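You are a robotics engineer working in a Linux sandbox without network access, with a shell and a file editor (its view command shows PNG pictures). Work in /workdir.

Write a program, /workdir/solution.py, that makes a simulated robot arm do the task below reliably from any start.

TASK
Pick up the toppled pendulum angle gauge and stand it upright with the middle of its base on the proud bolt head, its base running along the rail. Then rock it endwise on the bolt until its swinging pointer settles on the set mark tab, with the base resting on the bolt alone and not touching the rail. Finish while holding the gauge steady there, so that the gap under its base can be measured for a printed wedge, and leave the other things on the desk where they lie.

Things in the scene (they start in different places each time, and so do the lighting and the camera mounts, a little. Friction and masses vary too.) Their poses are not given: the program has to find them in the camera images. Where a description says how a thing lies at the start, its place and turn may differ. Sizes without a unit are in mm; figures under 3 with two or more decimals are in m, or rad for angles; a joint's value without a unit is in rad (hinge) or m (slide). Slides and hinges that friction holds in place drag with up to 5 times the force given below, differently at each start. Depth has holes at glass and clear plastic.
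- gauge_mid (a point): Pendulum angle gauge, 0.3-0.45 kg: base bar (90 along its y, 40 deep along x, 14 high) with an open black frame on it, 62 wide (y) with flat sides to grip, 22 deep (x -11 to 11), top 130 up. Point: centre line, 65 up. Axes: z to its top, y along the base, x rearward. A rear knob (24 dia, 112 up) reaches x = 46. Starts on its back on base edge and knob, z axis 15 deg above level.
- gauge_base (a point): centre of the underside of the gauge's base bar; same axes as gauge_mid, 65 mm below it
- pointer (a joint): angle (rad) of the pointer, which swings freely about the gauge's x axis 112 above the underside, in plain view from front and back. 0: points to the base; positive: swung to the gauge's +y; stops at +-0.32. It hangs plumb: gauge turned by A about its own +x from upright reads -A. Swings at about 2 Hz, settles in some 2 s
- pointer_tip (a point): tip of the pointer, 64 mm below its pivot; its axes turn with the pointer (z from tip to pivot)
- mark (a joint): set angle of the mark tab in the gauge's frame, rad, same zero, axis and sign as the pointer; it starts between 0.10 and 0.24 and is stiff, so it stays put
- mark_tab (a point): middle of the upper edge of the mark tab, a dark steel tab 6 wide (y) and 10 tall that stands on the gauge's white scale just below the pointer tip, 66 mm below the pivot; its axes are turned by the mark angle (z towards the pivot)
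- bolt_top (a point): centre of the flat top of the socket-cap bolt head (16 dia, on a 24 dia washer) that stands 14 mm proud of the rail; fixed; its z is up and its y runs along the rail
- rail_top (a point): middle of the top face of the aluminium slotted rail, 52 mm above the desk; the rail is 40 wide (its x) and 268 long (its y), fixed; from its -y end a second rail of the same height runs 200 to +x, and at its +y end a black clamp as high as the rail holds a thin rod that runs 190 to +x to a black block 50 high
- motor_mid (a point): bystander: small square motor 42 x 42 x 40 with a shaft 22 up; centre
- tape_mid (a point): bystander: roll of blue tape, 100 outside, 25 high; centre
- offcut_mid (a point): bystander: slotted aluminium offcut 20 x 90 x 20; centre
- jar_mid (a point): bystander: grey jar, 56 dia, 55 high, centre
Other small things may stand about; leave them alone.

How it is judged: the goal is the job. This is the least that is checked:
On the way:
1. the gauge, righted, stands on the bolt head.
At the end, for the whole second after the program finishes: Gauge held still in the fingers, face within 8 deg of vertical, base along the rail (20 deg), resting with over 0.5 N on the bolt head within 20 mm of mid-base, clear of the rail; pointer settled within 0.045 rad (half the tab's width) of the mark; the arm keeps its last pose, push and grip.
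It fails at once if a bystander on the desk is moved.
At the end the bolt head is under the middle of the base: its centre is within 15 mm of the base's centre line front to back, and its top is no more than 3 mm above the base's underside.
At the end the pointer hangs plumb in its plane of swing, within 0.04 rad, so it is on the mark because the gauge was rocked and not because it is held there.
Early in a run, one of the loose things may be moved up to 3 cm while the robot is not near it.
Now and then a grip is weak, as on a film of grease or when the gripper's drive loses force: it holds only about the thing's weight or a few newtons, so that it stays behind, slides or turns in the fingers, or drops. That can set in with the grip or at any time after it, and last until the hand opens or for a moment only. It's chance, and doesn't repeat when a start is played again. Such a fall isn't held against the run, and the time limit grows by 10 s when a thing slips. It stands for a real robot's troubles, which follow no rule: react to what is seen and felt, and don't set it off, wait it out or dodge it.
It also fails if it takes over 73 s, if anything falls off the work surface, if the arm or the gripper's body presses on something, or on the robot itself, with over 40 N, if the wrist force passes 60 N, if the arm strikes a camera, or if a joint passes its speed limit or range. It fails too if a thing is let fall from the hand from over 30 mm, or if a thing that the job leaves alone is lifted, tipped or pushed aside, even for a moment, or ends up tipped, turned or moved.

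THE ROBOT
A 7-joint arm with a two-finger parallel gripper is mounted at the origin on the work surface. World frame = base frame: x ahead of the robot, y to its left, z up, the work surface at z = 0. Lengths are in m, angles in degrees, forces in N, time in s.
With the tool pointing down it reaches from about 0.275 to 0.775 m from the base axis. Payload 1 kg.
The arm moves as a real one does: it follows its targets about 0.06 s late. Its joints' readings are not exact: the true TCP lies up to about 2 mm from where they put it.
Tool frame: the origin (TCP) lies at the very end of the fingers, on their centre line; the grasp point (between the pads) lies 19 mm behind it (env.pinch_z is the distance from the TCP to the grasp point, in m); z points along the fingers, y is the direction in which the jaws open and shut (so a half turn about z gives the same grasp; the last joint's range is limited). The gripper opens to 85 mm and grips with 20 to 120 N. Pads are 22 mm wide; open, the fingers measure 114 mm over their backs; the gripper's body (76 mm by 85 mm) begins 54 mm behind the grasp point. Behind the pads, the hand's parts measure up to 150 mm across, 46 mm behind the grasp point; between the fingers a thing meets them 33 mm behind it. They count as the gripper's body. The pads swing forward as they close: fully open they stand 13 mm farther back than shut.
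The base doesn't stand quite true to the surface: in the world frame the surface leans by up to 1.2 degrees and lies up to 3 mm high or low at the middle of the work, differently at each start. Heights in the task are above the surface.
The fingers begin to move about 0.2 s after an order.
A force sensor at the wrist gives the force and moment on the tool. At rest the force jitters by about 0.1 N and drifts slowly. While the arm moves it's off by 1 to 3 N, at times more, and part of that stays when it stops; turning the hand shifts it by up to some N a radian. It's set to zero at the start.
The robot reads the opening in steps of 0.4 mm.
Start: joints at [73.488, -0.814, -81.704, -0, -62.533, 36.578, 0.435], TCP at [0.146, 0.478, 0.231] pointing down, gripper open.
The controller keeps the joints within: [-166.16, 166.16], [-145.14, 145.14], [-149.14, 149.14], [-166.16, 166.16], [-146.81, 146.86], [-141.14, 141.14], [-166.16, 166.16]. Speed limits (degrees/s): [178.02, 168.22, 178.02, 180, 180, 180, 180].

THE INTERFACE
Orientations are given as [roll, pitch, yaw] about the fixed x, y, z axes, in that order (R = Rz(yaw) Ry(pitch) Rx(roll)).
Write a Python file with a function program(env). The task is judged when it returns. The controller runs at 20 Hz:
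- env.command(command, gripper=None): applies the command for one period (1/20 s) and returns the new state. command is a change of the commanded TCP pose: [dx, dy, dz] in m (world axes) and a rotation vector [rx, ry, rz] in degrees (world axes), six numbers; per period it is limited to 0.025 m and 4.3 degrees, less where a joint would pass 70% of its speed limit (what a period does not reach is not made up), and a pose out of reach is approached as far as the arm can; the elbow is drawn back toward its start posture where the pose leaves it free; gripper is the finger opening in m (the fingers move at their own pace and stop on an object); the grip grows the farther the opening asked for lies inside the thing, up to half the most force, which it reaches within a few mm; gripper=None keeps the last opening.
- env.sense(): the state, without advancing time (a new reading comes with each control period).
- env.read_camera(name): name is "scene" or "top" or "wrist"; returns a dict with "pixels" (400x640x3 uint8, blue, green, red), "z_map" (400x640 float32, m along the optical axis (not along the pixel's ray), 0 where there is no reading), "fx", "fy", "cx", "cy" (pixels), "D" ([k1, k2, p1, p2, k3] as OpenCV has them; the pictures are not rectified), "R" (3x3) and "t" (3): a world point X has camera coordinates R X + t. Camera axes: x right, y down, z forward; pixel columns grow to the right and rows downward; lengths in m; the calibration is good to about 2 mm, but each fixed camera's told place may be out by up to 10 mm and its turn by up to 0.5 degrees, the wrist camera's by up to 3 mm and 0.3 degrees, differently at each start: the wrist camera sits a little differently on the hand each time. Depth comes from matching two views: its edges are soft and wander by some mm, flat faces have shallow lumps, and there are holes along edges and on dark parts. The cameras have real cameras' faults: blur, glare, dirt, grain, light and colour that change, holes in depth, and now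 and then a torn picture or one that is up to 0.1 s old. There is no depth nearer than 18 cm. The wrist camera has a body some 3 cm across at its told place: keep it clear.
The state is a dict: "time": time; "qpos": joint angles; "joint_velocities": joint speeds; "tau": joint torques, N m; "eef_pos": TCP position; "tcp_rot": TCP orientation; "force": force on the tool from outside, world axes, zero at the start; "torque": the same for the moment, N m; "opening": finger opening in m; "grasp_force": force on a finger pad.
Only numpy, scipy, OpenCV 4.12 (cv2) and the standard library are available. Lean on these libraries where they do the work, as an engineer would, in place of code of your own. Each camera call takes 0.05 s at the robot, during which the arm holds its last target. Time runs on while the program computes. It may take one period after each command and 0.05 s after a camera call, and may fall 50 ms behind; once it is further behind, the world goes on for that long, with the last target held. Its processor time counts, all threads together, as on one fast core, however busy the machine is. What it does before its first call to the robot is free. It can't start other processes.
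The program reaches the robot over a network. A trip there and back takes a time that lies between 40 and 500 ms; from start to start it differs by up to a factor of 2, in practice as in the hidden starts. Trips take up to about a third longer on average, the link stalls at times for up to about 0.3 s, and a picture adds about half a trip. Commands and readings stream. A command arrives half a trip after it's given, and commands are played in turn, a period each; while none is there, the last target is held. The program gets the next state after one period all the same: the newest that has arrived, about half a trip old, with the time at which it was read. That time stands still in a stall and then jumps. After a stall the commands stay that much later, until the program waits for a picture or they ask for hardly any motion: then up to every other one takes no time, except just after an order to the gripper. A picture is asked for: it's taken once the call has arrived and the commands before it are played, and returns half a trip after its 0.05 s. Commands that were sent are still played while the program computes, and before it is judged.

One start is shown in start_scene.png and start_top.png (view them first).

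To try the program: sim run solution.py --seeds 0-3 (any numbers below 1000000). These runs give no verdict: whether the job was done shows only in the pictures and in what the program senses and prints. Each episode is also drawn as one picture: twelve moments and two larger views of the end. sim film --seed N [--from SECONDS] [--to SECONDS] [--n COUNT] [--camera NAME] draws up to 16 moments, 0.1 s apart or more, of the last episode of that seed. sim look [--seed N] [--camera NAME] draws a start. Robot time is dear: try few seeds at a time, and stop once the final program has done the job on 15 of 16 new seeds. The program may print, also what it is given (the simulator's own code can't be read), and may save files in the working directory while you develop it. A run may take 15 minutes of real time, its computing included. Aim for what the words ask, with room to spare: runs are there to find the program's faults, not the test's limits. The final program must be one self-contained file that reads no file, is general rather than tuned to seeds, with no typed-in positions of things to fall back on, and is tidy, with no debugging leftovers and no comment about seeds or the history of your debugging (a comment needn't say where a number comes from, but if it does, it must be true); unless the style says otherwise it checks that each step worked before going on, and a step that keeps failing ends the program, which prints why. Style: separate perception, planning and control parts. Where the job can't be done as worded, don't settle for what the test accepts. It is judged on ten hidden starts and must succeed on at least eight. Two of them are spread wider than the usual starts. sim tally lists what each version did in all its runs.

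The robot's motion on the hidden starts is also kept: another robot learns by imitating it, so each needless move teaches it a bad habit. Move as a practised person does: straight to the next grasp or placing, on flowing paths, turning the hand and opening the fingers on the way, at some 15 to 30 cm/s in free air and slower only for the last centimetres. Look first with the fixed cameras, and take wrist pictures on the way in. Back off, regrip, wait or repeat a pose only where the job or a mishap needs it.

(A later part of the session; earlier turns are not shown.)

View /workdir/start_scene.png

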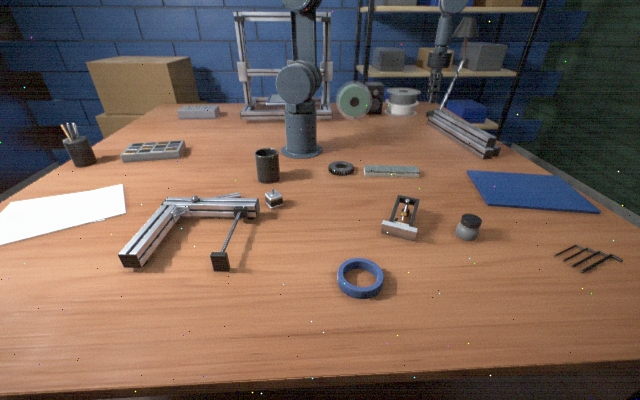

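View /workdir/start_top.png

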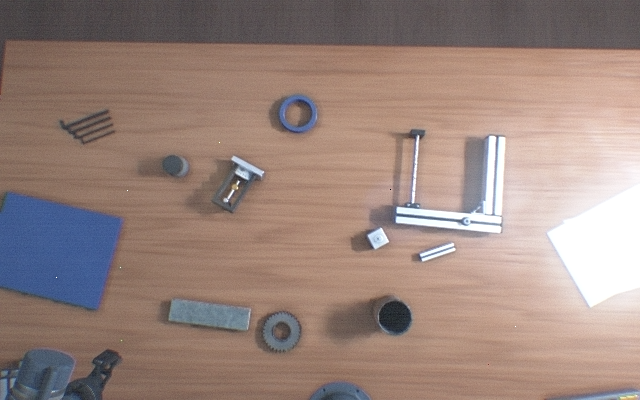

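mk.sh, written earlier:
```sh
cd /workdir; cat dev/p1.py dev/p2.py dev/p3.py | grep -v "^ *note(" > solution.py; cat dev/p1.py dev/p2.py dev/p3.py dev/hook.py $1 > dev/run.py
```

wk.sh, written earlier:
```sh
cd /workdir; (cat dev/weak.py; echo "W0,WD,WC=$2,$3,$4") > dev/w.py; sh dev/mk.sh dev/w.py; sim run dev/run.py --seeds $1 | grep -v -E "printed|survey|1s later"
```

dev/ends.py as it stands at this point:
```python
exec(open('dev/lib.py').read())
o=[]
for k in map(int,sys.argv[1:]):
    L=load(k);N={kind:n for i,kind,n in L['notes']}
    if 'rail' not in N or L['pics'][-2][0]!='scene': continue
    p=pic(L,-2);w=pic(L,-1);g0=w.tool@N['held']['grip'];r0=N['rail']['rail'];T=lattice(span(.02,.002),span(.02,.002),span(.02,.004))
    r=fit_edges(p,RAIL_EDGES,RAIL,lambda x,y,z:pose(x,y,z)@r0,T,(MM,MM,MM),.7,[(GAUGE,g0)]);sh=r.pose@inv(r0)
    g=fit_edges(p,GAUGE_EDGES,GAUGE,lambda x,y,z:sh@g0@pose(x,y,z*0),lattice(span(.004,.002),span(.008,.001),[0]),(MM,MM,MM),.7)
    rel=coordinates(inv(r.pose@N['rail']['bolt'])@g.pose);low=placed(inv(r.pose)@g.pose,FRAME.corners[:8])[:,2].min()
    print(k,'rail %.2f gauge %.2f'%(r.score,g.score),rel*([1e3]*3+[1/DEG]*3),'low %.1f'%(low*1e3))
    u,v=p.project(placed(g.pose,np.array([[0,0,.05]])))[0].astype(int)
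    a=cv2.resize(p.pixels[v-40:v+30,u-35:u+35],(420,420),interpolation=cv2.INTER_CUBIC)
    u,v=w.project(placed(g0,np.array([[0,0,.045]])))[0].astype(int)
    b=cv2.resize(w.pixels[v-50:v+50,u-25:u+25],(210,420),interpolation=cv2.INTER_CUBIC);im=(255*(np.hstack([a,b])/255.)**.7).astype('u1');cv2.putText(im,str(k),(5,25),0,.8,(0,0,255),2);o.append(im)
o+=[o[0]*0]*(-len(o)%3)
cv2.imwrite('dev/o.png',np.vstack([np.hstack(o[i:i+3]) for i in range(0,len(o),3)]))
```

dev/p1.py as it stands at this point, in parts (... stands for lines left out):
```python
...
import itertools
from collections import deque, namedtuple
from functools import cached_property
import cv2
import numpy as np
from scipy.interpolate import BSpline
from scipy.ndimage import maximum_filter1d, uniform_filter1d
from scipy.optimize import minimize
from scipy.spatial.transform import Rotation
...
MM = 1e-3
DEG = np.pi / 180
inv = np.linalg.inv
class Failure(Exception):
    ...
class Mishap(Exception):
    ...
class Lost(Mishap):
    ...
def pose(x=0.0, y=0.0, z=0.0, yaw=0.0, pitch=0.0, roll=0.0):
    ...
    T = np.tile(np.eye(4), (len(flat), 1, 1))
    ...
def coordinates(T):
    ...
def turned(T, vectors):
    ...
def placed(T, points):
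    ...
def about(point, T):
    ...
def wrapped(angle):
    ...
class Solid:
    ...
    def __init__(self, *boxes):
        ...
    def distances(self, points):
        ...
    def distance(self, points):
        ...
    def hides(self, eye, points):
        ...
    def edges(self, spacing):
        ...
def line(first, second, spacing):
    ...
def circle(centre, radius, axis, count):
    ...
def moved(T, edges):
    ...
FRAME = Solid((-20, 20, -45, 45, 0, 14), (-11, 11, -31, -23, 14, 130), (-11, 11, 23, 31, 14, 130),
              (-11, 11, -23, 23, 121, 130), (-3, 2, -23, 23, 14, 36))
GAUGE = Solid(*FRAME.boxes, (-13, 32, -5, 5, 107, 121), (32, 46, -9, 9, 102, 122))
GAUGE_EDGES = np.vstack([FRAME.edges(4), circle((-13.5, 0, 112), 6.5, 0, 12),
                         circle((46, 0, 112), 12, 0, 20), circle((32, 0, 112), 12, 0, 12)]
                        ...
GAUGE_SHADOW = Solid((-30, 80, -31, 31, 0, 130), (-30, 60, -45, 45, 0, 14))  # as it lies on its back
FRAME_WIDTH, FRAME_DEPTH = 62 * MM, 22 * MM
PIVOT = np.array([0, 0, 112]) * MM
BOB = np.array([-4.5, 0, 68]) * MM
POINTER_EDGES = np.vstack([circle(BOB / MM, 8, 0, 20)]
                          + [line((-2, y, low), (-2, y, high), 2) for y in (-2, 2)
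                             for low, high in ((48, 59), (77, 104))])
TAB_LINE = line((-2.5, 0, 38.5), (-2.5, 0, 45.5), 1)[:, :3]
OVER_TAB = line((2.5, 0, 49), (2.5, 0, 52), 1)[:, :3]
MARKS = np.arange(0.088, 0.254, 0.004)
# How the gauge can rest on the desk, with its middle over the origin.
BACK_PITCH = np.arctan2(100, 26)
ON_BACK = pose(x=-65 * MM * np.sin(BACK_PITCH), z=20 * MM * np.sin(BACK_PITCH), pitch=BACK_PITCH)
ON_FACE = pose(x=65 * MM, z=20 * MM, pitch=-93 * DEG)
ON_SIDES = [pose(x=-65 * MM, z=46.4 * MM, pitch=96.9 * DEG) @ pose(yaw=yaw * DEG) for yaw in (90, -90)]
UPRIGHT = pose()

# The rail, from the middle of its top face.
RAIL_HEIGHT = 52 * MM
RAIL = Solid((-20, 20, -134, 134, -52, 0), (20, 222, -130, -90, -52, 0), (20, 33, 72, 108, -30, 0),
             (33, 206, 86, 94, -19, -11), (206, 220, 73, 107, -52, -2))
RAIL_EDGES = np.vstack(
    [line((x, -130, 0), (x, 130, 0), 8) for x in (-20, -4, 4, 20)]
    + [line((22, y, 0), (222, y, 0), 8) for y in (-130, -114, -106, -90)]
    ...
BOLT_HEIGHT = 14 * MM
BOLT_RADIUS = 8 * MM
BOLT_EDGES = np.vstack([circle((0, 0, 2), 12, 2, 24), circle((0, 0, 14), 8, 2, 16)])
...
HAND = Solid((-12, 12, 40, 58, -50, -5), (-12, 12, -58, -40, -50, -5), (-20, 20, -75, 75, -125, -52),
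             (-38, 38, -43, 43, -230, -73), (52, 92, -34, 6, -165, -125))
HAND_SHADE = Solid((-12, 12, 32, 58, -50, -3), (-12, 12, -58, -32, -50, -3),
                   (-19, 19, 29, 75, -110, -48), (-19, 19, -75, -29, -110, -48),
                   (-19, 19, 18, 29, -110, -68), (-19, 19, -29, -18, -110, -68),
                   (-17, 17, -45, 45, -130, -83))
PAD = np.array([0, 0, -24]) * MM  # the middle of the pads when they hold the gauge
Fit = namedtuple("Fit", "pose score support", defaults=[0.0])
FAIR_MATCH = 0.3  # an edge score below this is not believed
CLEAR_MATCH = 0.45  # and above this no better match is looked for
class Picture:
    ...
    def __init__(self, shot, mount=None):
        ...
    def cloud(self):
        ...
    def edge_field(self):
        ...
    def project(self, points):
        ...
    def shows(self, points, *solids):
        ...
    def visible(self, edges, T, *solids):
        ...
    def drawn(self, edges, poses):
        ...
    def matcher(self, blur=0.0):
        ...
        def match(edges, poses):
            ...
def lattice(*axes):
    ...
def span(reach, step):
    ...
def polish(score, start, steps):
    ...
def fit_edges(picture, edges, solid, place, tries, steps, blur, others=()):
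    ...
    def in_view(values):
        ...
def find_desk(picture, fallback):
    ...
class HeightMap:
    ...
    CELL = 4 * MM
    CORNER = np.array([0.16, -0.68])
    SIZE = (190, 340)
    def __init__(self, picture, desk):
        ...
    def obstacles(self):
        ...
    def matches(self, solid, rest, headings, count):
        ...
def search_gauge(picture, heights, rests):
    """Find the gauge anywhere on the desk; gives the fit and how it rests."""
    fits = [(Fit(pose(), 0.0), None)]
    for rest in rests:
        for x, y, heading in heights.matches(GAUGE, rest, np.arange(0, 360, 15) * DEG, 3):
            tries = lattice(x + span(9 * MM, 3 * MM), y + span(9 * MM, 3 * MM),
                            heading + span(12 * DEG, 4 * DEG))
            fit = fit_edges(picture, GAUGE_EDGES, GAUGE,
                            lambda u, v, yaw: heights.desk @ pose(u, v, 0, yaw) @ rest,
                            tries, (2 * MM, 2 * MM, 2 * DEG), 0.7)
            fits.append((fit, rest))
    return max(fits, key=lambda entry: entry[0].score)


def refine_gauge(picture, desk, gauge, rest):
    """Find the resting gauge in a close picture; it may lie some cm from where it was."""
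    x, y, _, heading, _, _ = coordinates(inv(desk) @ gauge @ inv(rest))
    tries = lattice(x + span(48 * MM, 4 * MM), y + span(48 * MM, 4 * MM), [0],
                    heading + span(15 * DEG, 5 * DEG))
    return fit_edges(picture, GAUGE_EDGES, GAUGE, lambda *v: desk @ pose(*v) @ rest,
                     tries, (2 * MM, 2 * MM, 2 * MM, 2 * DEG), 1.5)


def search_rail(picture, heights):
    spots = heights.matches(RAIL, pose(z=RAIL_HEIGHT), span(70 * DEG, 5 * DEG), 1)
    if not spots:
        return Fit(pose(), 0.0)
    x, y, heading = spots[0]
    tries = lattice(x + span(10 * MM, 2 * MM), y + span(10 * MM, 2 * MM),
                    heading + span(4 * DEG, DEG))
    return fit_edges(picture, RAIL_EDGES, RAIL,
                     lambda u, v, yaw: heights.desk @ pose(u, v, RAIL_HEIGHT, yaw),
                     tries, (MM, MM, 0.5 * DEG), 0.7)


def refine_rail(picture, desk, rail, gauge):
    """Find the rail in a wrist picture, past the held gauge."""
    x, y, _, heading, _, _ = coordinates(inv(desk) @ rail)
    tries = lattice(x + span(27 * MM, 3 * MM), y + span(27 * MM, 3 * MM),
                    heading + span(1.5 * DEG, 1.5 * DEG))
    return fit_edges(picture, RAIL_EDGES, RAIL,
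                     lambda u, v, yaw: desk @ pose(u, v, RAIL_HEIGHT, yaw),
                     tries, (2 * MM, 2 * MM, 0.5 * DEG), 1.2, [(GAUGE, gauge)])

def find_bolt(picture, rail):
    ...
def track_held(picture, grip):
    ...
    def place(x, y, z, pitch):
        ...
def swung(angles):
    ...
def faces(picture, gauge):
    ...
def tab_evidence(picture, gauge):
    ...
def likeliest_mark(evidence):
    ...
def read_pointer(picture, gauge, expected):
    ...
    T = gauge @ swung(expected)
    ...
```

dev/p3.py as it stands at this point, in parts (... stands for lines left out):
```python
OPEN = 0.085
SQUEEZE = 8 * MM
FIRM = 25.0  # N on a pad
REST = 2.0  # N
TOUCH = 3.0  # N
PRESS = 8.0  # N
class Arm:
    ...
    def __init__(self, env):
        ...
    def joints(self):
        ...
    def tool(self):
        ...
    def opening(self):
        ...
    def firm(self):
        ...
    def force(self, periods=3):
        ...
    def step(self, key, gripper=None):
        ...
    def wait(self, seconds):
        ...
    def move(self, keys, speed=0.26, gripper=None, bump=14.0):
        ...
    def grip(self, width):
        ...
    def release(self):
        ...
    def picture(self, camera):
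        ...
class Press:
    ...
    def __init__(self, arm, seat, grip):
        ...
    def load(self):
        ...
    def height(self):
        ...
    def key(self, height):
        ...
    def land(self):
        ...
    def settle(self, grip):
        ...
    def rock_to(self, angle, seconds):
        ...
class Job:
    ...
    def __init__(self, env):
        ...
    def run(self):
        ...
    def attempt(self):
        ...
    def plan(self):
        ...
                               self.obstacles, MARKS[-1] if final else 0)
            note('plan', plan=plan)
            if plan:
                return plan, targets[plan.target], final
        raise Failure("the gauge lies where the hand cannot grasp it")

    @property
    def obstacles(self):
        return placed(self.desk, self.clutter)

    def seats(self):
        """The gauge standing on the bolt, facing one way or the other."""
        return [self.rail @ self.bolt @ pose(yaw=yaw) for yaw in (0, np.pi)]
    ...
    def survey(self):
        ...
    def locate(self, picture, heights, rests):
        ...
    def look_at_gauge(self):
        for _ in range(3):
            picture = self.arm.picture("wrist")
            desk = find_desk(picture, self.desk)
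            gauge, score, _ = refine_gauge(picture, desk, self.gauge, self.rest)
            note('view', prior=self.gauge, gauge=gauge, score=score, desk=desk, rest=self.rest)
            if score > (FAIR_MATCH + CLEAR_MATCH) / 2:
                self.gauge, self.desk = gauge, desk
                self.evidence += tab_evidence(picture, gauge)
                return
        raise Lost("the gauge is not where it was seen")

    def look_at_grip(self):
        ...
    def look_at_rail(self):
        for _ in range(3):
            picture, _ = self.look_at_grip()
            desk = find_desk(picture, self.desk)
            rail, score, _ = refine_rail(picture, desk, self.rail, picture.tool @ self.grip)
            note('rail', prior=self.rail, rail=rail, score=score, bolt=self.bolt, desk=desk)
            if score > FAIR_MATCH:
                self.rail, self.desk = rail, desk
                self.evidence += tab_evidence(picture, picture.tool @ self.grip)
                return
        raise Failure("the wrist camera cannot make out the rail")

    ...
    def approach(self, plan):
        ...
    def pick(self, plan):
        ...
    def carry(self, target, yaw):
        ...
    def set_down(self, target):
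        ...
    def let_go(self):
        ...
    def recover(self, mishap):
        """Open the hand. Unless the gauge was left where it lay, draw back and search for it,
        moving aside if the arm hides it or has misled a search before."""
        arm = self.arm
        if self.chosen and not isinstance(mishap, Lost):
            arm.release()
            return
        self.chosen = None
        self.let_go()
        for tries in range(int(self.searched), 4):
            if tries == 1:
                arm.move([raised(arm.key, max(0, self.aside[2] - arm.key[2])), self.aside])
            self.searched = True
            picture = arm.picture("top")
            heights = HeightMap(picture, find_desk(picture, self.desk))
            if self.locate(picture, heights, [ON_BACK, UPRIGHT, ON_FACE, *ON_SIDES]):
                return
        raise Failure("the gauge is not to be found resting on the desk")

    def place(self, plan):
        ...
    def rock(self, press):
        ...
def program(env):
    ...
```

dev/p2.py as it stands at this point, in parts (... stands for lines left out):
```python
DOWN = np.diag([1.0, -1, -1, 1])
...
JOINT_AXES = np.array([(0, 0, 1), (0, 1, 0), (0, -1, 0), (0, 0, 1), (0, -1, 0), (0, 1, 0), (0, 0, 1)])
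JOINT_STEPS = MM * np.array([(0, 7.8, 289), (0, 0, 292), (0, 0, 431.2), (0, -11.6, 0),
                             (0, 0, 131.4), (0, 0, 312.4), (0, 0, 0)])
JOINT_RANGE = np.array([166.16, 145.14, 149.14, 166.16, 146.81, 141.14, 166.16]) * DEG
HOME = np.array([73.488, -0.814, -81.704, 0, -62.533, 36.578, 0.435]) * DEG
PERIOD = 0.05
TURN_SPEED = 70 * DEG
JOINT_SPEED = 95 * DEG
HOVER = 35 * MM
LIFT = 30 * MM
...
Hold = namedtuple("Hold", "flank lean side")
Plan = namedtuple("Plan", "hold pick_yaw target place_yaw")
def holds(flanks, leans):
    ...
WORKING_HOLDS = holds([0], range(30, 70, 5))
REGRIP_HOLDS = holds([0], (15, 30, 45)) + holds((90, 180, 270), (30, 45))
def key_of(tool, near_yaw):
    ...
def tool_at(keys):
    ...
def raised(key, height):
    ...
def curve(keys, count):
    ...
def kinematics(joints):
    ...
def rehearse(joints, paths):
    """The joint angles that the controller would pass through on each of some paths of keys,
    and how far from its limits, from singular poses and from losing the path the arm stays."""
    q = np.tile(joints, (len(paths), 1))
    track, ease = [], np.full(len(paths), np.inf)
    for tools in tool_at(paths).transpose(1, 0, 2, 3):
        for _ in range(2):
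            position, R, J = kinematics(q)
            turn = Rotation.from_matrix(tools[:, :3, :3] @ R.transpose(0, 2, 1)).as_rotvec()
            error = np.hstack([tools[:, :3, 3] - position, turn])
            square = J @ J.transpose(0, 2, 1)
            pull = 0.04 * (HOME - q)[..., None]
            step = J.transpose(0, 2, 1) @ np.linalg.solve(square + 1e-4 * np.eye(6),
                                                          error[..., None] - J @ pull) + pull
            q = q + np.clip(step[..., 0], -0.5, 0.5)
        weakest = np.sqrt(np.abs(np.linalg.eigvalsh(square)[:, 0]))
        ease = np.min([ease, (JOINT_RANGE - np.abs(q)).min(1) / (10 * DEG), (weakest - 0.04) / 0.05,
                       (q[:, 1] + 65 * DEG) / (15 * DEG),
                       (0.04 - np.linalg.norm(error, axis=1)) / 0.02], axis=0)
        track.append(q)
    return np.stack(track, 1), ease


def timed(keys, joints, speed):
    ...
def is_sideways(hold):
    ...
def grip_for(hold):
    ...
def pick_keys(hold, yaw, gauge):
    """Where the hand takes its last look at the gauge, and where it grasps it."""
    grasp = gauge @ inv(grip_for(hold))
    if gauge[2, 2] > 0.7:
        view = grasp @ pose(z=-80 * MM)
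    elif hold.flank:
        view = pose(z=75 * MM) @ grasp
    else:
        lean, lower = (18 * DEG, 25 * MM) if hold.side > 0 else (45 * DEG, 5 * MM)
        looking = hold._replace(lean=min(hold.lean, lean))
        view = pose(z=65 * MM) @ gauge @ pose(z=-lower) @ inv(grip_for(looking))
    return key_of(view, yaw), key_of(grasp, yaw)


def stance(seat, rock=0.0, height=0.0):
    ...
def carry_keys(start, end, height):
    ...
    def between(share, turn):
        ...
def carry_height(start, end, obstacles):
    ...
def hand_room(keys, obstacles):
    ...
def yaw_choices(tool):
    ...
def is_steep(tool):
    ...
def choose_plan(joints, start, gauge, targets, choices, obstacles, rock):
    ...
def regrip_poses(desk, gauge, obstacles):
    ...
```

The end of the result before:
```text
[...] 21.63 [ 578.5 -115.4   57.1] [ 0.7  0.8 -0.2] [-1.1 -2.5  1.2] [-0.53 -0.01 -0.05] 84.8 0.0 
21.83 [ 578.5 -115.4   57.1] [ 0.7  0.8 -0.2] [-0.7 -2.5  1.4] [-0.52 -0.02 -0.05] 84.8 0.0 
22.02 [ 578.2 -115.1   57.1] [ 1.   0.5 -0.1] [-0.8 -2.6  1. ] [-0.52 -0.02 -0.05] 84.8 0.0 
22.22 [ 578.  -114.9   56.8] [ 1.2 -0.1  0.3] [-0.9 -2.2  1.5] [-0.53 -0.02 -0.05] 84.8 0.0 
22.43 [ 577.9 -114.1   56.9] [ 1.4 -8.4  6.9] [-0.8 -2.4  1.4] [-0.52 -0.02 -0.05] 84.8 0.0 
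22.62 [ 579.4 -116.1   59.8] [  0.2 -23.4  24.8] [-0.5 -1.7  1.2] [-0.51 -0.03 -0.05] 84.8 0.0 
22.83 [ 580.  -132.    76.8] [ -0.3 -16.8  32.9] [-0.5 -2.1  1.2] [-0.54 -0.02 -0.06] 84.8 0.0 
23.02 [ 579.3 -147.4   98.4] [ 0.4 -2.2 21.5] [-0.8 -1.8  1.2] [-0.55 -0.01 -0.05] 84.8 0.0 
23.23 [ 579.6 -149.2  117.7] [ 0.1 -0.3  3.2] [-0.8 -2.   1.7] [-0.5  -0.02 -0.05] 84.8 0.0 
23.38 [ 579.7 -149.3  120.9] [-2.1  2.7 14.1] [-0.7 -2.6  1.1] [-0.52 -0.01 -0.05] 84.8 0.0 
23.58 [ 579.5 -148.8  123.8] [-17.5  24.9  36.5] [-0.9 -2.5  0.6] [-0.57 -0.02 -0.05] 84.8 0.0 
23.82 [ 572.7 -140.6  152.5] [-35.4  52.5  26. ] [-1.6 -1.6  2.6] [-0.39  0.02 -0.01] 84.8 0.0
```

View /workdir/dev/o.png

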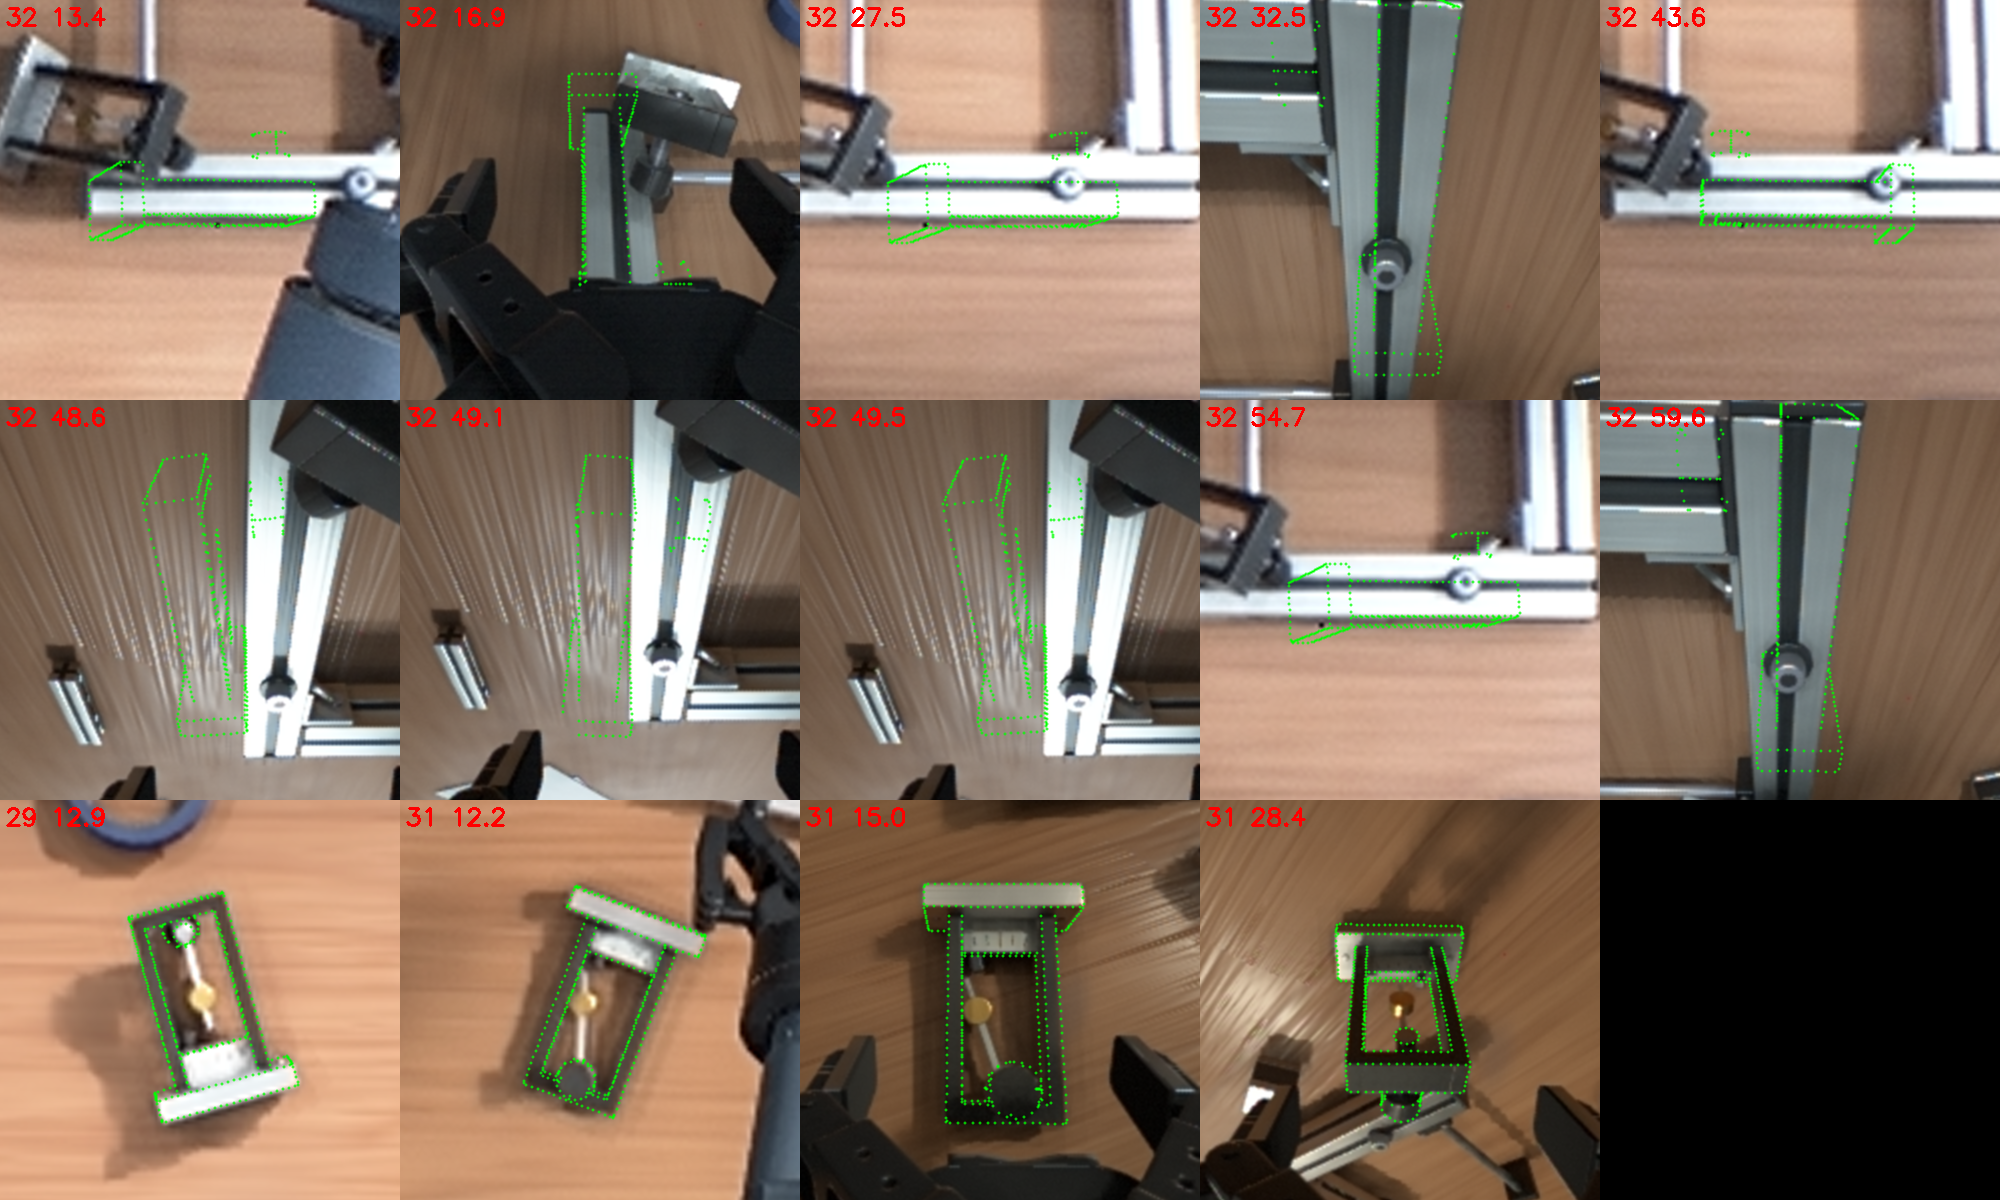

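```bash
cd /workdir; python3 dev/ends.py 26 30 31; python3 - <<'E'
src=open('dev/lib.py').read();exec(src)
L=load(29);N={k:n for i,k,n in L['notes']};g=N['locate']['gauge'];print(coordinates(g));s=L['pics'][-3][2];print(s['qpos'],s['eef_pos'],s['tcp_rot'])
p=pic(L,1);d=find_desk(p,None);h=HeightMap(p,d);o=h.obstacles();g0=[n for i,k,n in L['notes'] if k=='locate'][0]['gauge'];o=o[GAUGE_SHADOW.distance(placed(inv(g0),o))>.015]
q=s['qpos']*DEG;k0=key_of(tool_of(s),q[0]-q[6]);print(k0)
for hd in holds([0],(15,30,45)):
    for y in yaw_choices(g@inv(grip_for(hd))):
        v,gr=pick_keys(hd,y,g);tr,e=rehearse(q,np.vstack([curve([k0,raised(v,.06),v],20),curve([v,gr],5)])[None]);print(hd.lean/DEG,hd.side,y/DEG,hand_room([v,gr],o),e,tr[0,-1]/DEG)
E
```

```text
26 rail 0.47 gauge 0.32 [-13.912  -4.502  -4.288   0.158  -1.198 -11.792] low 0.1
30 rail 0.66 gauge 0.39 [-13.465   2.918  -5.035   0.157  -0.12  -11.844] low -0.3
31 rail 0.47 gauge 0.19 [ -6.713  -4.392  -2.569 179.91    0.605 -10.957] low 2.7
[ 0.531  0.047  0.015  0.269  1.325 -0.002]
[ -33.434  -19.693 -103.193   24.928  -56.347   12.956  135.085] [ 0.554 -0.166  0.267] [-179.783   36.596 -171.667]
[ 0.554 -0.166  0.267 -2.998  0.639  0.003]
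14.999999999999998 1 15.395621627879489 0.07986022106797688 [-0.562] [  7.126  28.894 -74.613  -0.265 -45.967  31.409  -8.208]
14.999999999999998 -1 -164.60437837212052 0.07986022106797701 [-0.563] [  7.124  28.943 -74.526  -0.265 -46.15   31.265 171.789]
14.999999999999998 -1 195.39562162787948 0.0798602210679769 [-16.421] [   7.129   28.967  -74.482   -0.266  -46.242   31.193 -188.205]
29.999999999999996 1 15.39562162787949 0.07228646303594492 [-0.625] [  8.275  44.188 -55.189  -2.084 -45.947  50.451  -7.048]
29.999999999999996 -1 -164.60437837212052 0.07228646303594502 [-0.679] [  8.272  44.1   -55.359  -2.084 -45.638  50.678 172.952]
29.999999999999996 -1 195.39562162787948 0.07228646303594506 [-14.977] [   8.274   44.033  -55.488   -2.084  -45.405   50.849 -187.043]
45.0 1 15.395621627879478 0.054156930475257936 [-0.625] [  9.13   62.752 -31.988  -3.698 -41.847  74.114  -6.936]
45.0 -1 -164.60437837212052 0.05415693047525788 [-0.695] [  9.102  61.722 -34.056  -3.682 -38.854  76.071 173.107]
45.0 -1 195.39562162787948 0.05415693047525797 [-13.512] [   9.098   61.484  -34.54    -3.677  -38.133   76.545 -186.879]
```

```bash
cd /workdir; python3 - <<'E'
exec(open('dev/lib.py').read())
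for k in list(range(8,20))+[22,23,24,26,28,30,31]:
    L=load(k);H=None
    for i,kind,n in L['notes']:
        if kind=='held':H=n
        if kind=='view':V=n
        if kind=='rail':
            p=pic(L,i);r=n['rail'];g=p.tool@H['grip'];T=faces(p,g)
            f=fit_edges(p,RAIL_EDGES,RAIL,lambda x,y,z,yaw:r@pose(x,y,z,yaw),lattice(span(.006,.001),span(.002,.001),span(.008,.001),[0]),(MM,MM,MM,.3*DEG),.7,[(GAUGE,g)])
            P=placed(inv(r),p.cloud);m=(abs(P[:,1]+110)<0)|((abs(P[:,1]+.11)<.016)&(abs(P[:,1]+.11)>.007)&(P[:,0]>0)&(P[:,0]<.21)&(abs(P[:,2])<.01))
            o='%d %s %.2f->%.2f'%(k,'B' if T else 'T',n['score'],f.score)+str((coordinates(inv(r)@f.pose)[:3]*1e3).round(1))+' depthz %.1f'%(np.median(P[m,2])*1e3 if m.any() else 99)+' viewz %.1f'%(1e3*(inv(V['desk'])@V['gauge']@inv(V['rest']))[2,3])
        if kind=='land': print(o,'floor %.1f'%(n['floor']*1e3))
E
```

```text
8 B 0.77->0.77[0.2 0.3 0.4] depthz -0.2 viewz -1.8 floor -2.5
9 B 0.73->0.74[-0.4 -0.4 -0.9] depthz -0.3 viewz -4.4 floor -1.7
10 B 0.74->0.74[ 0.1 -0.   0. ] depthz -0.1 viewz -2.5 floor -2.3
11 B 0.68->0.69[0.2 0.3 0.6] depthz -0.1 viewz -2.8 floor -1.2
12 B 0.69->0.72[-1.1 -1.3 -1.9] depthz -0.0 viewz -4.9 floor -0.1
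13 T 0.80->0.80[0.  0.1 0. ] depthz -0.0 viewz -3.6 floor -2.8
14 B 0.80->0.80[0.1 0.1 0.1] depthz 0.1 viewz -2.3 floor 1.3
14 B 0.78->0.80[0.4 0.2 0.7] depthz 0.2 viewz -2.3 floor -2.4
15 T 0.76->0.77[-0.5 -0.   0.5] depthz -0.1 viewz -1.9 floor 0.9
16 T 0.71->0.76[-0.3  1.   2.5] depthz 0.0 viewz -0.9 floor -0.7
17 B 0.73->0.76[ 1.2  0.3 -1.6] depthz -1.0 viewz -3.0 floor -1.3
18 B 0.67->0.68[0.4 0.4 0.9] depthz -0.1 viewz -2.6 floor 1.1
19 B 0.77->0.77[ 0.3 -0.1 -0.3] depthz -0.3 viewz -1.5 floor -0.2
22 T 0.79->0.80[-0.2  0.6  1. ] depthz -0.0 viewz -2.8 floor -2.0
23 B 0.68->0.69[0.3 0.3 0.9] depthz -0.1 viewz -2.4 floor 0.5
24 B 0.70->0.71[-0.1 -0.3 -0.3] depthz 0.2 viewz -1.8 floor -2.0
26 T 0.68->0.76[ 0.  -0.  -0.1] depthz -0.2 viewz -2.4 floor 0.8
28 B 0.71->0.75[-0.9 -0.9 -1.8] depthz -0.4 viewz -3.6 floor -3.3
30 T 0.62->0.63[ 0.4 -0.8 -1.3] depthz -0.4 viewz -2.8 floor -4.3
31 B 0.68->0.69[0.3 0.1 0.6] depthz -0.2 viewz -2.5 floor -3.6
```

```bash
cd /workdir; python3 - <<'E'
def rep(a,b):
    global s
    assert a in s,a
    s=s.replace(a,b)
s=open('dev/p1.py').read()
a=s.index('# How the gauge can rest');b=s.index('# The rail, from')
s=s[:a]+'''

def resting(pitch, turn=0.0):
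    """The gauge turned about its length and tipped, touching the desk with its middle over
    the origin."""
    T = pose(pitch=pitch) @ pose(z=-65 * MM, yaw=turn)
    return pose(z=-placed(T, FRAME.corners)[:, 2].min()) @ T


ON_BACK = resting(np.arctan2(100, 26))
UPRIGHT = resting(0.0)
# After a fall it may also lie on its face or a side, or lean on something.
FALLEN = [resting(pitch * DEG, turn * DEG) for pitch, turn in (
    (93, 180), (97, 90), (97, -90), (60, 0), (45, 0), (30, 0), (70, 180), (50, 180))]

'''+s[b:]
rep('''    def obstacles(self):''','''    def erase(self, points):
        """Flatten what is no higher than the given world points, which are known things."""
        points = placed(inv(self.desk), points)
        cells = np.clip(np.round((points[:, :2] - self.CORNER) / self.CELL).astype(int),
                        0, np.subtract(self.SIZE, 1))
        tops = np.zeros_like(self.height)
        np.maximum.at(tops, tuple(cells.T), points[:, 2] + 10 * MM)
        self.height[self.height < cv2.dilate(tops, np.ones((5, 5)))] = 0

    def obstacles(self):''')
rep('''        for x, y, heading in heights.matches(GAUGE, rest, np.arange(0, 360, 15) * DEG, 3):''','''        for x, y, heading in heights.matches(GAUGE, rest, np.arange(0, 360, 15) * DEG, 2):''')
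rep("    return max(fits, key=lambda entry: entry[0].score)","    return max(fits, key=lambda entry: entry[0].support)")
a=s.index('def refine_gauge');b=s.index('def search_rail')
s=s[:a]+'''def refine_gauge(picture, desk, gauge, rest):
    """Find the resting gauge in a close picture; it may lie some cm from where it was."""
    x, y, _, heading, _, _ = coordinates(inv(desk) @ gauge @ inv(rest))
    tries = lattice(x + span(52 * MM, 4 * MM), y + span(52 * MM, 4 * MM),
                    heading + span(15 * DEG, 5 * DEG))
    fit = fit_edges(picture, GAUGE_EDGES, GAUGE, lambda u, v, yaw: desk @ pose(u, v, 0, yaw) @ rest,
                    tries, (2 * MM, 2 * MM, 2 * DEG), 1.5)
    return fit if rest is ON_BACK and fit.score > CLEAR_MATCH else loosen(picture, fit)


def loosen(picture, fit):
    """Let a fit of the gauge tilt and rise, as it may where it leans on something."""
    tries = lattice(*[span(4 * MM, 4 * MM)] * 3, *[span(10 * DEG, 5 * DEG)] * 3)
    for _ in range(2):
        start = fit.pose
        other = fit_edges(picture, GAUGE_EDGES, GAUGE,
                          lambda *values: start @ about((0, 0, 65 * MM), pose(*values)),
                          tries, (2 * MM,) * 3 + (2 * DEG,) * 3, 1.2)
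        if other.support < 1.12 * fit.support:
            break
        fit = other
    return fit


'''+s[b:]
open('dev/p1.py','w').write(s)
s=open('dev/p2.py').read()
rep("for _ in range(2):\n            position","for _ in range(3):\n            position");rep("0.04 * (HOME","0.027 * (HOME")
rep("    if gauge[2, 2] > 0.7:","    if gauge[2, 2] > 0.7:")
open('dev/p2.py','w').write(s)
s=open('dev/p3.py').read()
rep('''            if self.locate(picture, heights, [ON_BACK, UPRIGHT, ON_FACE, *ON_SIDES]):''','''            heights.erase(placed(heights.desk, self.clutter))
            if self.locate(picture, heights, [ON_BACK, UPRIGHT, *FALLEN]):''')
open('dev/p3.py','w').write(s)
s=open('dev/ends.py').read()
rep("    g=fit_edges(","    k0=inv(r.pose@N['rail']['bolt'])@sh@g0;sh=pose(z=placed(inv(k0),np.array([[0,.008*np.sign(k0[0,0]),0]]))[0,2])@sh\n    g=fit_edges(")
rep("span(.004,.002),span(.008,.001)","span(.008,.002),span(.008,.001)")
open('dev/ends.py','w').write(s)
E
sh dev/mk.sh; python3 dev/ends.py $(seq 8 19) 22 23 24 26 30 31; cat > dev/t5.py <<'E'
exec(open('dev/lib.py').read())
o=[]
for k in map(int,sys.argv[1:]):
    L=load(k);p=pic(L,1);d=find_desk(p,None);h=HeightMap(p,d);c=h.obstacles();g0=[n for i,_,n in L['notes'] if _=='locate'][0]['gauge'];c=placed(inv(d),c[GAUGE_SHADOW.distance(placed(inv(g0),c))>.015])
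    for i,kind,n in L['notes']:
        if kind=='locate' and i>2:
            t=time.time();p=pic(L,i);h=HeightMap(p,find_desk(p,None));h.erase(placed(h.desk,c));R=[ON_BACK,UPRIGHT,*FALLEN];f,r=search_gauge(p,h,R)
            if r is None: print(k,i,'none');continue
            f2=loosen(p,f);print(k,i,[j for j,x in enumerate(R) if x is r],'%.2f %d -> %.2f %d %.2fs'%(f.score,f.support,f2.score,f2.support,time.time()-t));g=f2.pose
            u,v=p.project(placed(g,np.array([[0,0,.065]])))[0].astype(int);im=draw(p,[(GAUGE_EDGES,g,[(GAUGE,g)])],4);o.append(cv2.getRectSubPix(im,(400,400),(float(u*4),float(v*4))))
o+=[o[0]*0]*(-len(o)%5)
cv2.imwrite('dev/o.png',np.vstack([np.hstack(o[i:i+5]) for i in range(0,len(o),5)]))
E
python3 dev/t5.py 23 27 29 30 31 32
```

View /workdir/dev/o.png

```text
8 rail 0.64 gauge 0.34 [   4.582   -0.334    1.265 -179.991    0.211   -9.592] low 7.7
9 rail 0.55 gauge 0.32 [ -5.892   0.716   0.89  179.812   0.462  -6.29 ] low 9.8
10 rail 0.62 gauge 0.41 [   2.408    1.462    1.421 -179.921    0.345   -8.661] low 8.5
11 rail 0.63 gauge 0.43 [ -0.053  -2.787   0.92  179.687   0.484 -10.419] low 6.6
12 rail 0.46 gauge 0.23 [  5.035   5.098   2.513 179.975  -0.182 -11.003] low 7.9
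13 rail 0.62 gauge 0.46 [-1.951  4.273  0.353  0.126 -0.195 -5.814] low 9.7
14 rail 0.59 gauge 0.29 [  1.913  -0.257   1.022 179.802   0.053  -7.675] low 9.0
15 rail 0.66 gauge 0.35 [-0.57   1.824  0.853 -0.006  0.167 -8.355] low 8.3
16 rail 0.67 gauge 0.39 [ 0.945 -0.001  0.908 -0.275 -0.825 -6.512] low 9.5
17 rail 0.64 gauge 0.30 [ -2.286  -2.82    2.177  -0.488  -0.612 -11.633] low 6.9
18 rail 0.65 gauge 0.26 [   0.916    1.141    1.406 -179.981   -0.334   -8.979] low 8.3
19 rail 0.61 gauge 0.29 [ 6.62  -1.44   1.329 -0.56   0.718 -8.654] low 8.3
22 rail 0.62 gauge 0.47 [-1.637  4.045  0.38   0.113  0.099 -5.759] low 9.8
23 rail 0.65 gauge 0.27 [  1.385   1.3     1.378 179.955  -0.275  -8.638] low 8.5
24 rail 0.62 gauge 0.34 [ -1.403  -1.734   0.754 179.953  -0.743  -6.735] low 9.2
26 rail 0.47 gauge 0.32 [ -2.531  -0.78    1.615   0.158  -1.198 -11.792] low 6.0
30 rail 0.66 gauge 0.42 [ -5.305   6.407   0.179   0.157  -0.12  -11.844] low 4.9
31 rail 0.47 gauge 0.21 [ -1.067  -2.08    1.087 179.91    0.605 -10.957] low 6.3
23 4 [1] 0.50 106 -> 0.50 106 1.74s
27 5 [4] 0.45 101 -> 0.45 101 1.66s
27 6 [4] 0.44 99 -> 0.44 99 1.52s
27 7 [4] 0.45 100 -> 0.45 100 1.49s
27 8 [4] 0.44 98 -> 0.44 98 1.44s
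29 4 [0] 0.54 214 -> 0.54 214 1.13s
30 4 [0] 0.41 132 -> 0.41 132 1.46s
31 5 [2] 0.39 115 -> 0.39 115 1.62s
32 4 [6] 0.40 115 -> 0.40 115 1.52s
32 6 [6] 0.40 116 -> 0.40 116 1.59s
32 8 [6] 0.39 112 -> 0.39 112 1.59s
32 12 [6] 0.39 113 -> 0.39 113 1.70s
```

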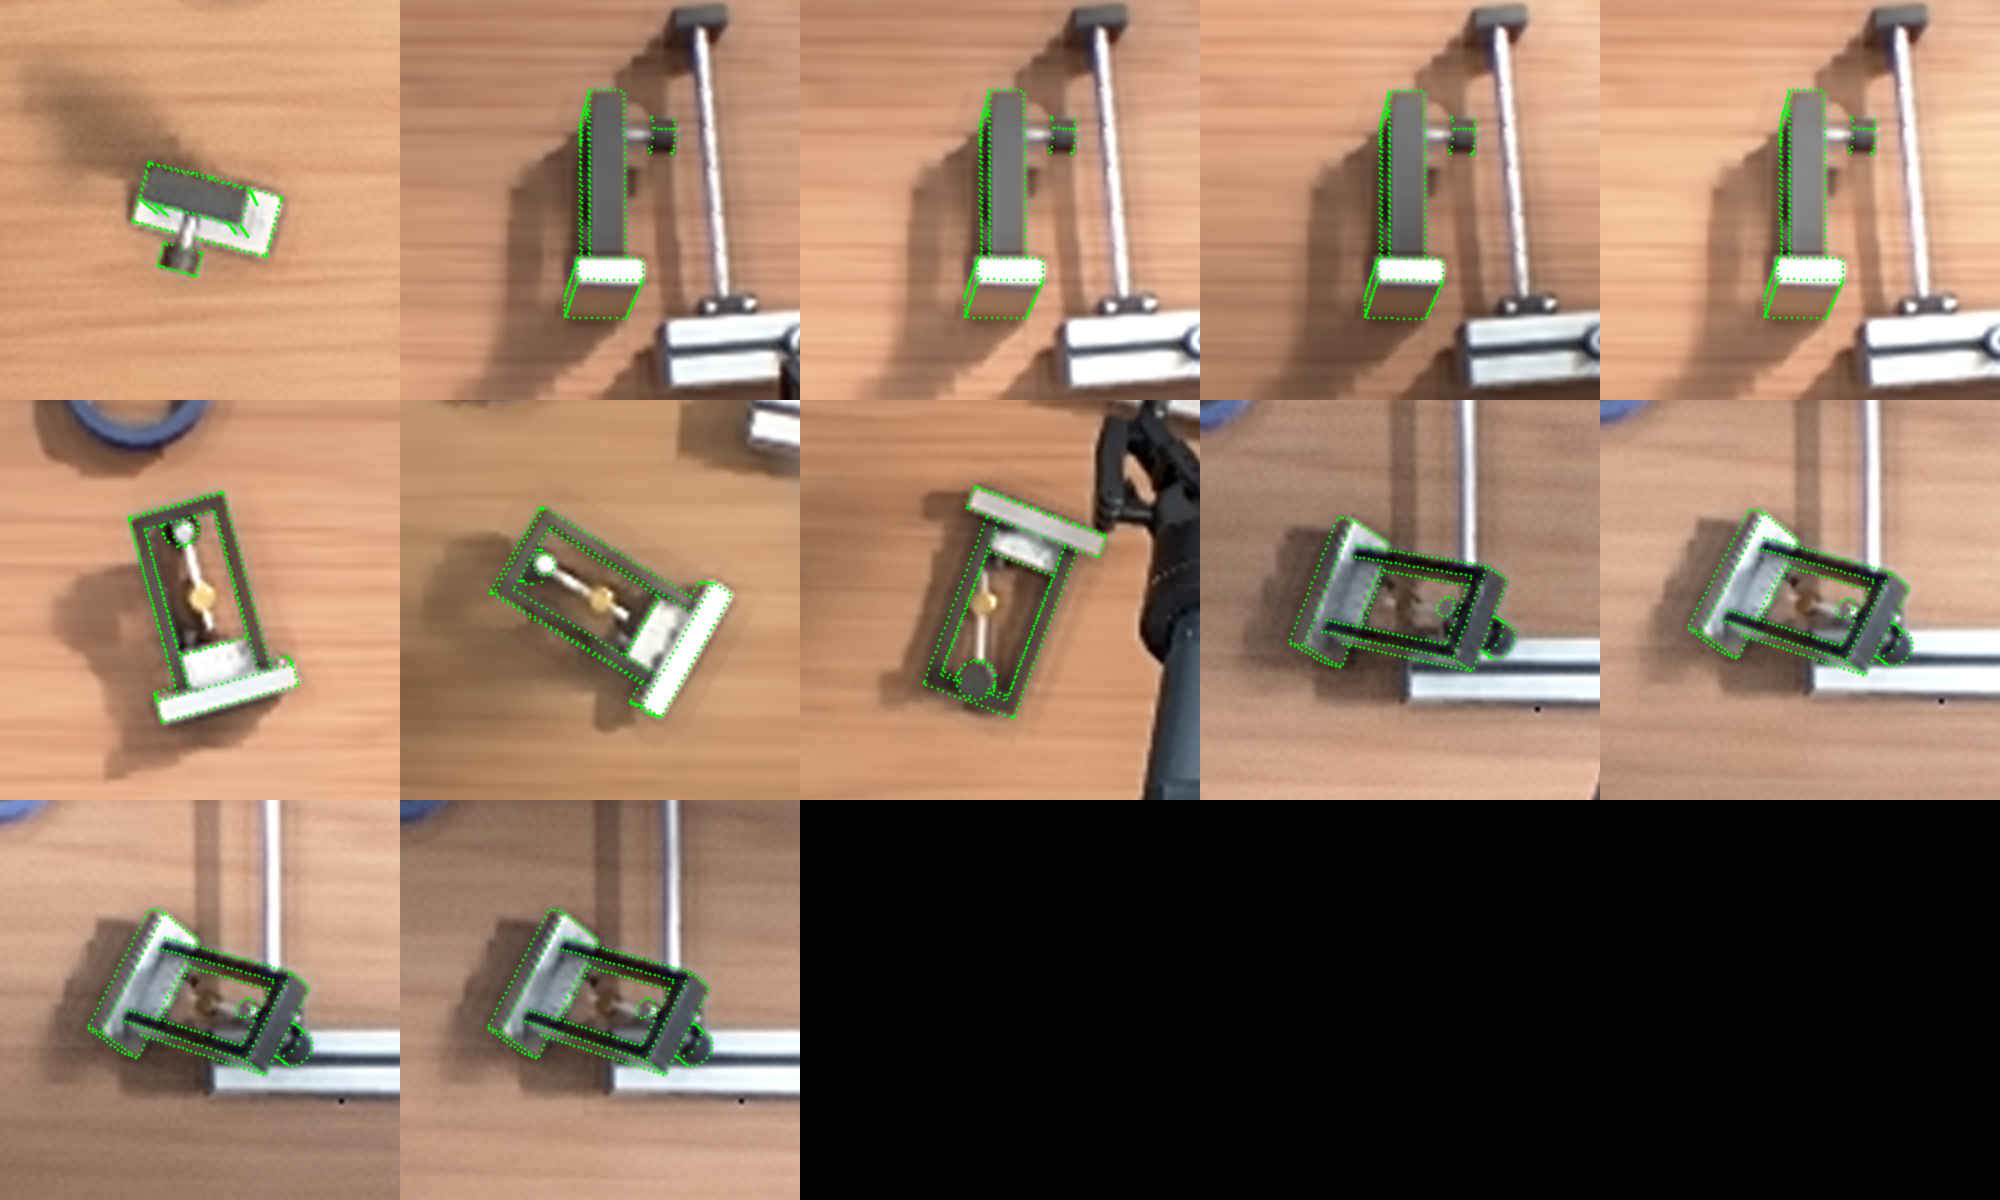

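```bash
cd /workdir; python3 - <<'E'
exec(open('dev/lib.py').read())
for k in range(25,33):
    L=load(k);T=np.array([s['time'] for s,_,_ in L['steps']]);o=[]
    for i,(n,c,s) in enumerate(L['pics']):
        if n=='wrist' and i:
            j=np.searchsorted(T,s['time']-.1)-1;o.append(round(1e3*np.linalg.norm(L['steps'][j][1]-pic(L,i).tool[:3,3]),1))
    print(k,np.array(o))
E
sh dev/wk.sh 20-23 64 999 0.0630 | grep -v "held score\|rock mark" | cut -c1-150
```

```text
25 [2.1 0.6]
26 [1.9 1.4 2.9 1.5 1.2 3.2]
27 [1.7 0.6 2.4 0.8]
28 [1.7 1.7 2.7 1.8 0.9 0.9 0.7 0.7 0.5 0.9 1.  1.  1.  1.  1.  1.  1.  1. ]
29 [1.8 1.8 0.8]
30 [2.8 2.3 2.7 2.2 4.6 3.  2.9 2.8]
31 [1.8 1.7 6.8 0.8 2.5 0.9 4.6 1.7 3.3 2.5 2.5 2.5]
32 [2.2 1.8 1.6 3.1 1.1 1.  0.5 1.9 0.6]
seed 20: stopped at 25.87 s: the arm or the gripper's body pressed on something with over 40 N (gripper body on gauge_c2) (25.87 s, 2.38 s of it while
  peaks (forces smoothed over 0.04 s; joint_speed as a share of its limit): {'wrist_N': 26.14, 'joint_speed': 0.47}
    0.6 locate score=0.504
    0.6 plan B65 flank 0 pick 106 target 1 place 0
    4.7 view score=0.524 d=[11.2, -4.8, 13.7, -0.0, 0.2, -0.2]
    WEAK at 9.5417 [0.572 0.006 0.222]
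    the gauge has left the fingers; picking it up again
    13.1 locate score=0.280
    18.3 locate score=0.367
    18.3 plan None
    18.3 plan B45 flank 270 pick 79 target 6 place 154
    23.1 view score=0.638 d=[-1.6, -10.4, -16.6, 0.2, 0.8, 13.1]
    log 33
seed 21: stopped at 73.00 s: out of time (73.0 s, 9.68 s of it while the program computed)
  peaks (forces smoothed over 0.04 s; joint_speed as a share of its limit): {'wrist_N': 4.83, 'joint_speed': 0.52}
    0.5 locate score=0.497
    0.5 plan T40 flank 0 pick 28 target 0 place -11
    4.3 view score=0.530 d=[2.7, -3.9, -13.4, -0.5, 0.7, 0.2]
    WEAK at 9.05 [0.593 0.107 0.218]
    10.9 rail score=0.733 d=[-7.2, -11.0, -3.7, -0.1, 0.4, -0.6]
    the gauge has left the fingers; picking it up again
    13.3 locate score=0.308
    13.3 plan None
    13.3 plan T30 flank 180 pick 22 target 4 place 72
    16.3 view score=0.230 d=[-3.8, 1.5, -12.7, -1.2, -5.6, -1.9]
    16.8 view score=0.222 d=[-3.6, 1.2, -11.4, -0.5, -4.9, -2.1]
    17.3 view score=0.221 d=[-4.2, 1.6, -12.8, -1.0, -5.1, -1.7]
    the gauge is not where it was seen; picking it up again
    22.5 locate score=0.307
    22.5 plan None
    22.5 plan T30 flank 180 pick 23 target 4 place 72
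    27.4 view score=0.227 d=[-3.2, 0.6, -11.5, -0.7, -5.4, -2.4]
    28.0 view score=0.255 d=[-7.4, 1.3, -18.7, -1.0, -5.0, -2.0]
    28.5 view score=0.238 d=[-5.4, 1.0, -14.9, -1.9, -5.0, -2.2]
    the gauge is not where it was seen; picking it up again
    33.8 locate score=0.308
    33.8 plan None
    33.8 plan T30 flank 180 pick 23 target 4 place 72
    38.8 view score=0.243 d=[-5.1, 1.4, -15.3, -0.5, -5.8, -1.9]
    39.3 view score=0.229 d=[-5.1, 1.0, -14.7, -1.2, -5.0, -2.2]
    39.8 view score=0.256 d=[-5.3, 2.2, -18.5, -1.0, -10.4, -1.3]
    the gauge is not where it was seen; picking it up again
    45.0 locate score=0.308
    45.0 plan None
    45.0 plan T30 flank 180 pick 23 target 4 place 72
    50.1 view score=0.230 d=[-4.1, 1.4, -13.3, -1.0, -6.1, -2.2]
    50.9 view score=0.208 d=[-6.4, 2.2, 0.7, -0.8, -0.8, -0.8]
    51.4 view score=0.218 d=[-9.7, 1.6, -6.5, -0.8, -2.9, -2.2]
    the gauge is not where it was seen; picking it up again
    56.5 locate score=0.308
    56.5 plan None
    56.5 plan T30 flank 180 pick 23 target 4 place 72
    61.2 view score=0.226 d=[-5.0, 1.0, -13.5, -1.3, -5.1, -2.3]
    61.8 view score=0.206 d=[-6.6, 2.2, 0.8, -0.8, -0.7, -0.8]
    62.3 view score=0.218 d=[0.0, 0.8, -1.4, 1.7, -4.8, -2.8]
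    the gauge is not where it was seen; picking it up again
    67.6 locate score=0.307
    67.6 plan None
    67.6 plan T30 flank 180 pick 23 target 4 place 72
    72.1 view score=0.231 d=[-4.0, 1.3, -13.8, -1.2, -6.3, -2.4]
    72.7 view score=0.231 d=[-4.9, 1.0, -14.4, -1.4, -5.0, -2.3]
    log 36
seed 22: ran (33.77 s, 1.52 s of it while the program computed)
  peaks (forces smoothed over 0.04 s; joint_speed as a share of its limit): {'wrist_N': 14.63, 'joint_speed': 0.33}
    0.7 locate score=0.469
    0.7 plan B50 flank 0 pick -91 target 0 place -175
    4.7 view score=0.475 d=[-4.6, -3.2, 1.5, 0.2, 0.4, 0.1]
    WEAK at 9.5917 [0.555 0.179 0.203]
    the gauge has left the fingers; picking it up again
    13.2 locate score=0.483
    13.2 plan B30 flank 0 pick -144 target 0 place -175
    16.4 view score=0.495 d=[-3.7, -0.5, 4.8, 0.2, 0.4, -0.5]
    the gauge met something on the way; lifting it clear
    24.6 rail score=0.746 d=[5.7, 6.4, 4.7, 0.8, 0.2, -0.1]
    24.6 mark 0.204 ev 2.54 rival 0.10
    24.6 land floor=-0.479
    done: mark at 0.204 rad, pointer off by -0.017 rad, 17.2 N on the bolt
    end at 30.7 [ 0.3  3.9 14.4] 67.01460599899292
    log 35
seed 23: ran (31.07 s, 1.81 s of it while the program computed)
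  peaks (forces smoothed over 0.04 s; joint_speed as a share of its limit): {'wrist_N': 10.73, 'joint_speed': 0.48}
    0.6 locate score=0.438
    0.6 plan T45 flank 0 pick 108 target 0 place -11
    4.2 view score=0.504 d=[-11.8, -2.9, -16.1, 0.1, 0.3, 0.0]
    WEAK at 9.0083 [0.536 0.092 0.207]
    the gauge has left the fingers; picking it up again
    12.6 locate score=0.464
    12.6 plan T45 flank 0 pick 29 target 0 place -11
    15.4 view score=0.506 d=[-6.6, 4.7, 3.1, -0.4, 0.5, 0.5]
    21.4 rail score=0.596 d=[-3.9, 6.9, 6.2, 0.1, 0.4, -0.1]
    21.4 mark 0.212 ev 1.43 rival 0.00
    21.4 land floor=-2.804
    done: mark at 0.210 rad, pointer off by 0.002 rad, 13.2 N on the bolt
    end at 27.9 [-1.3  1.1 10.6] 65.6802499294281
    log 34
```

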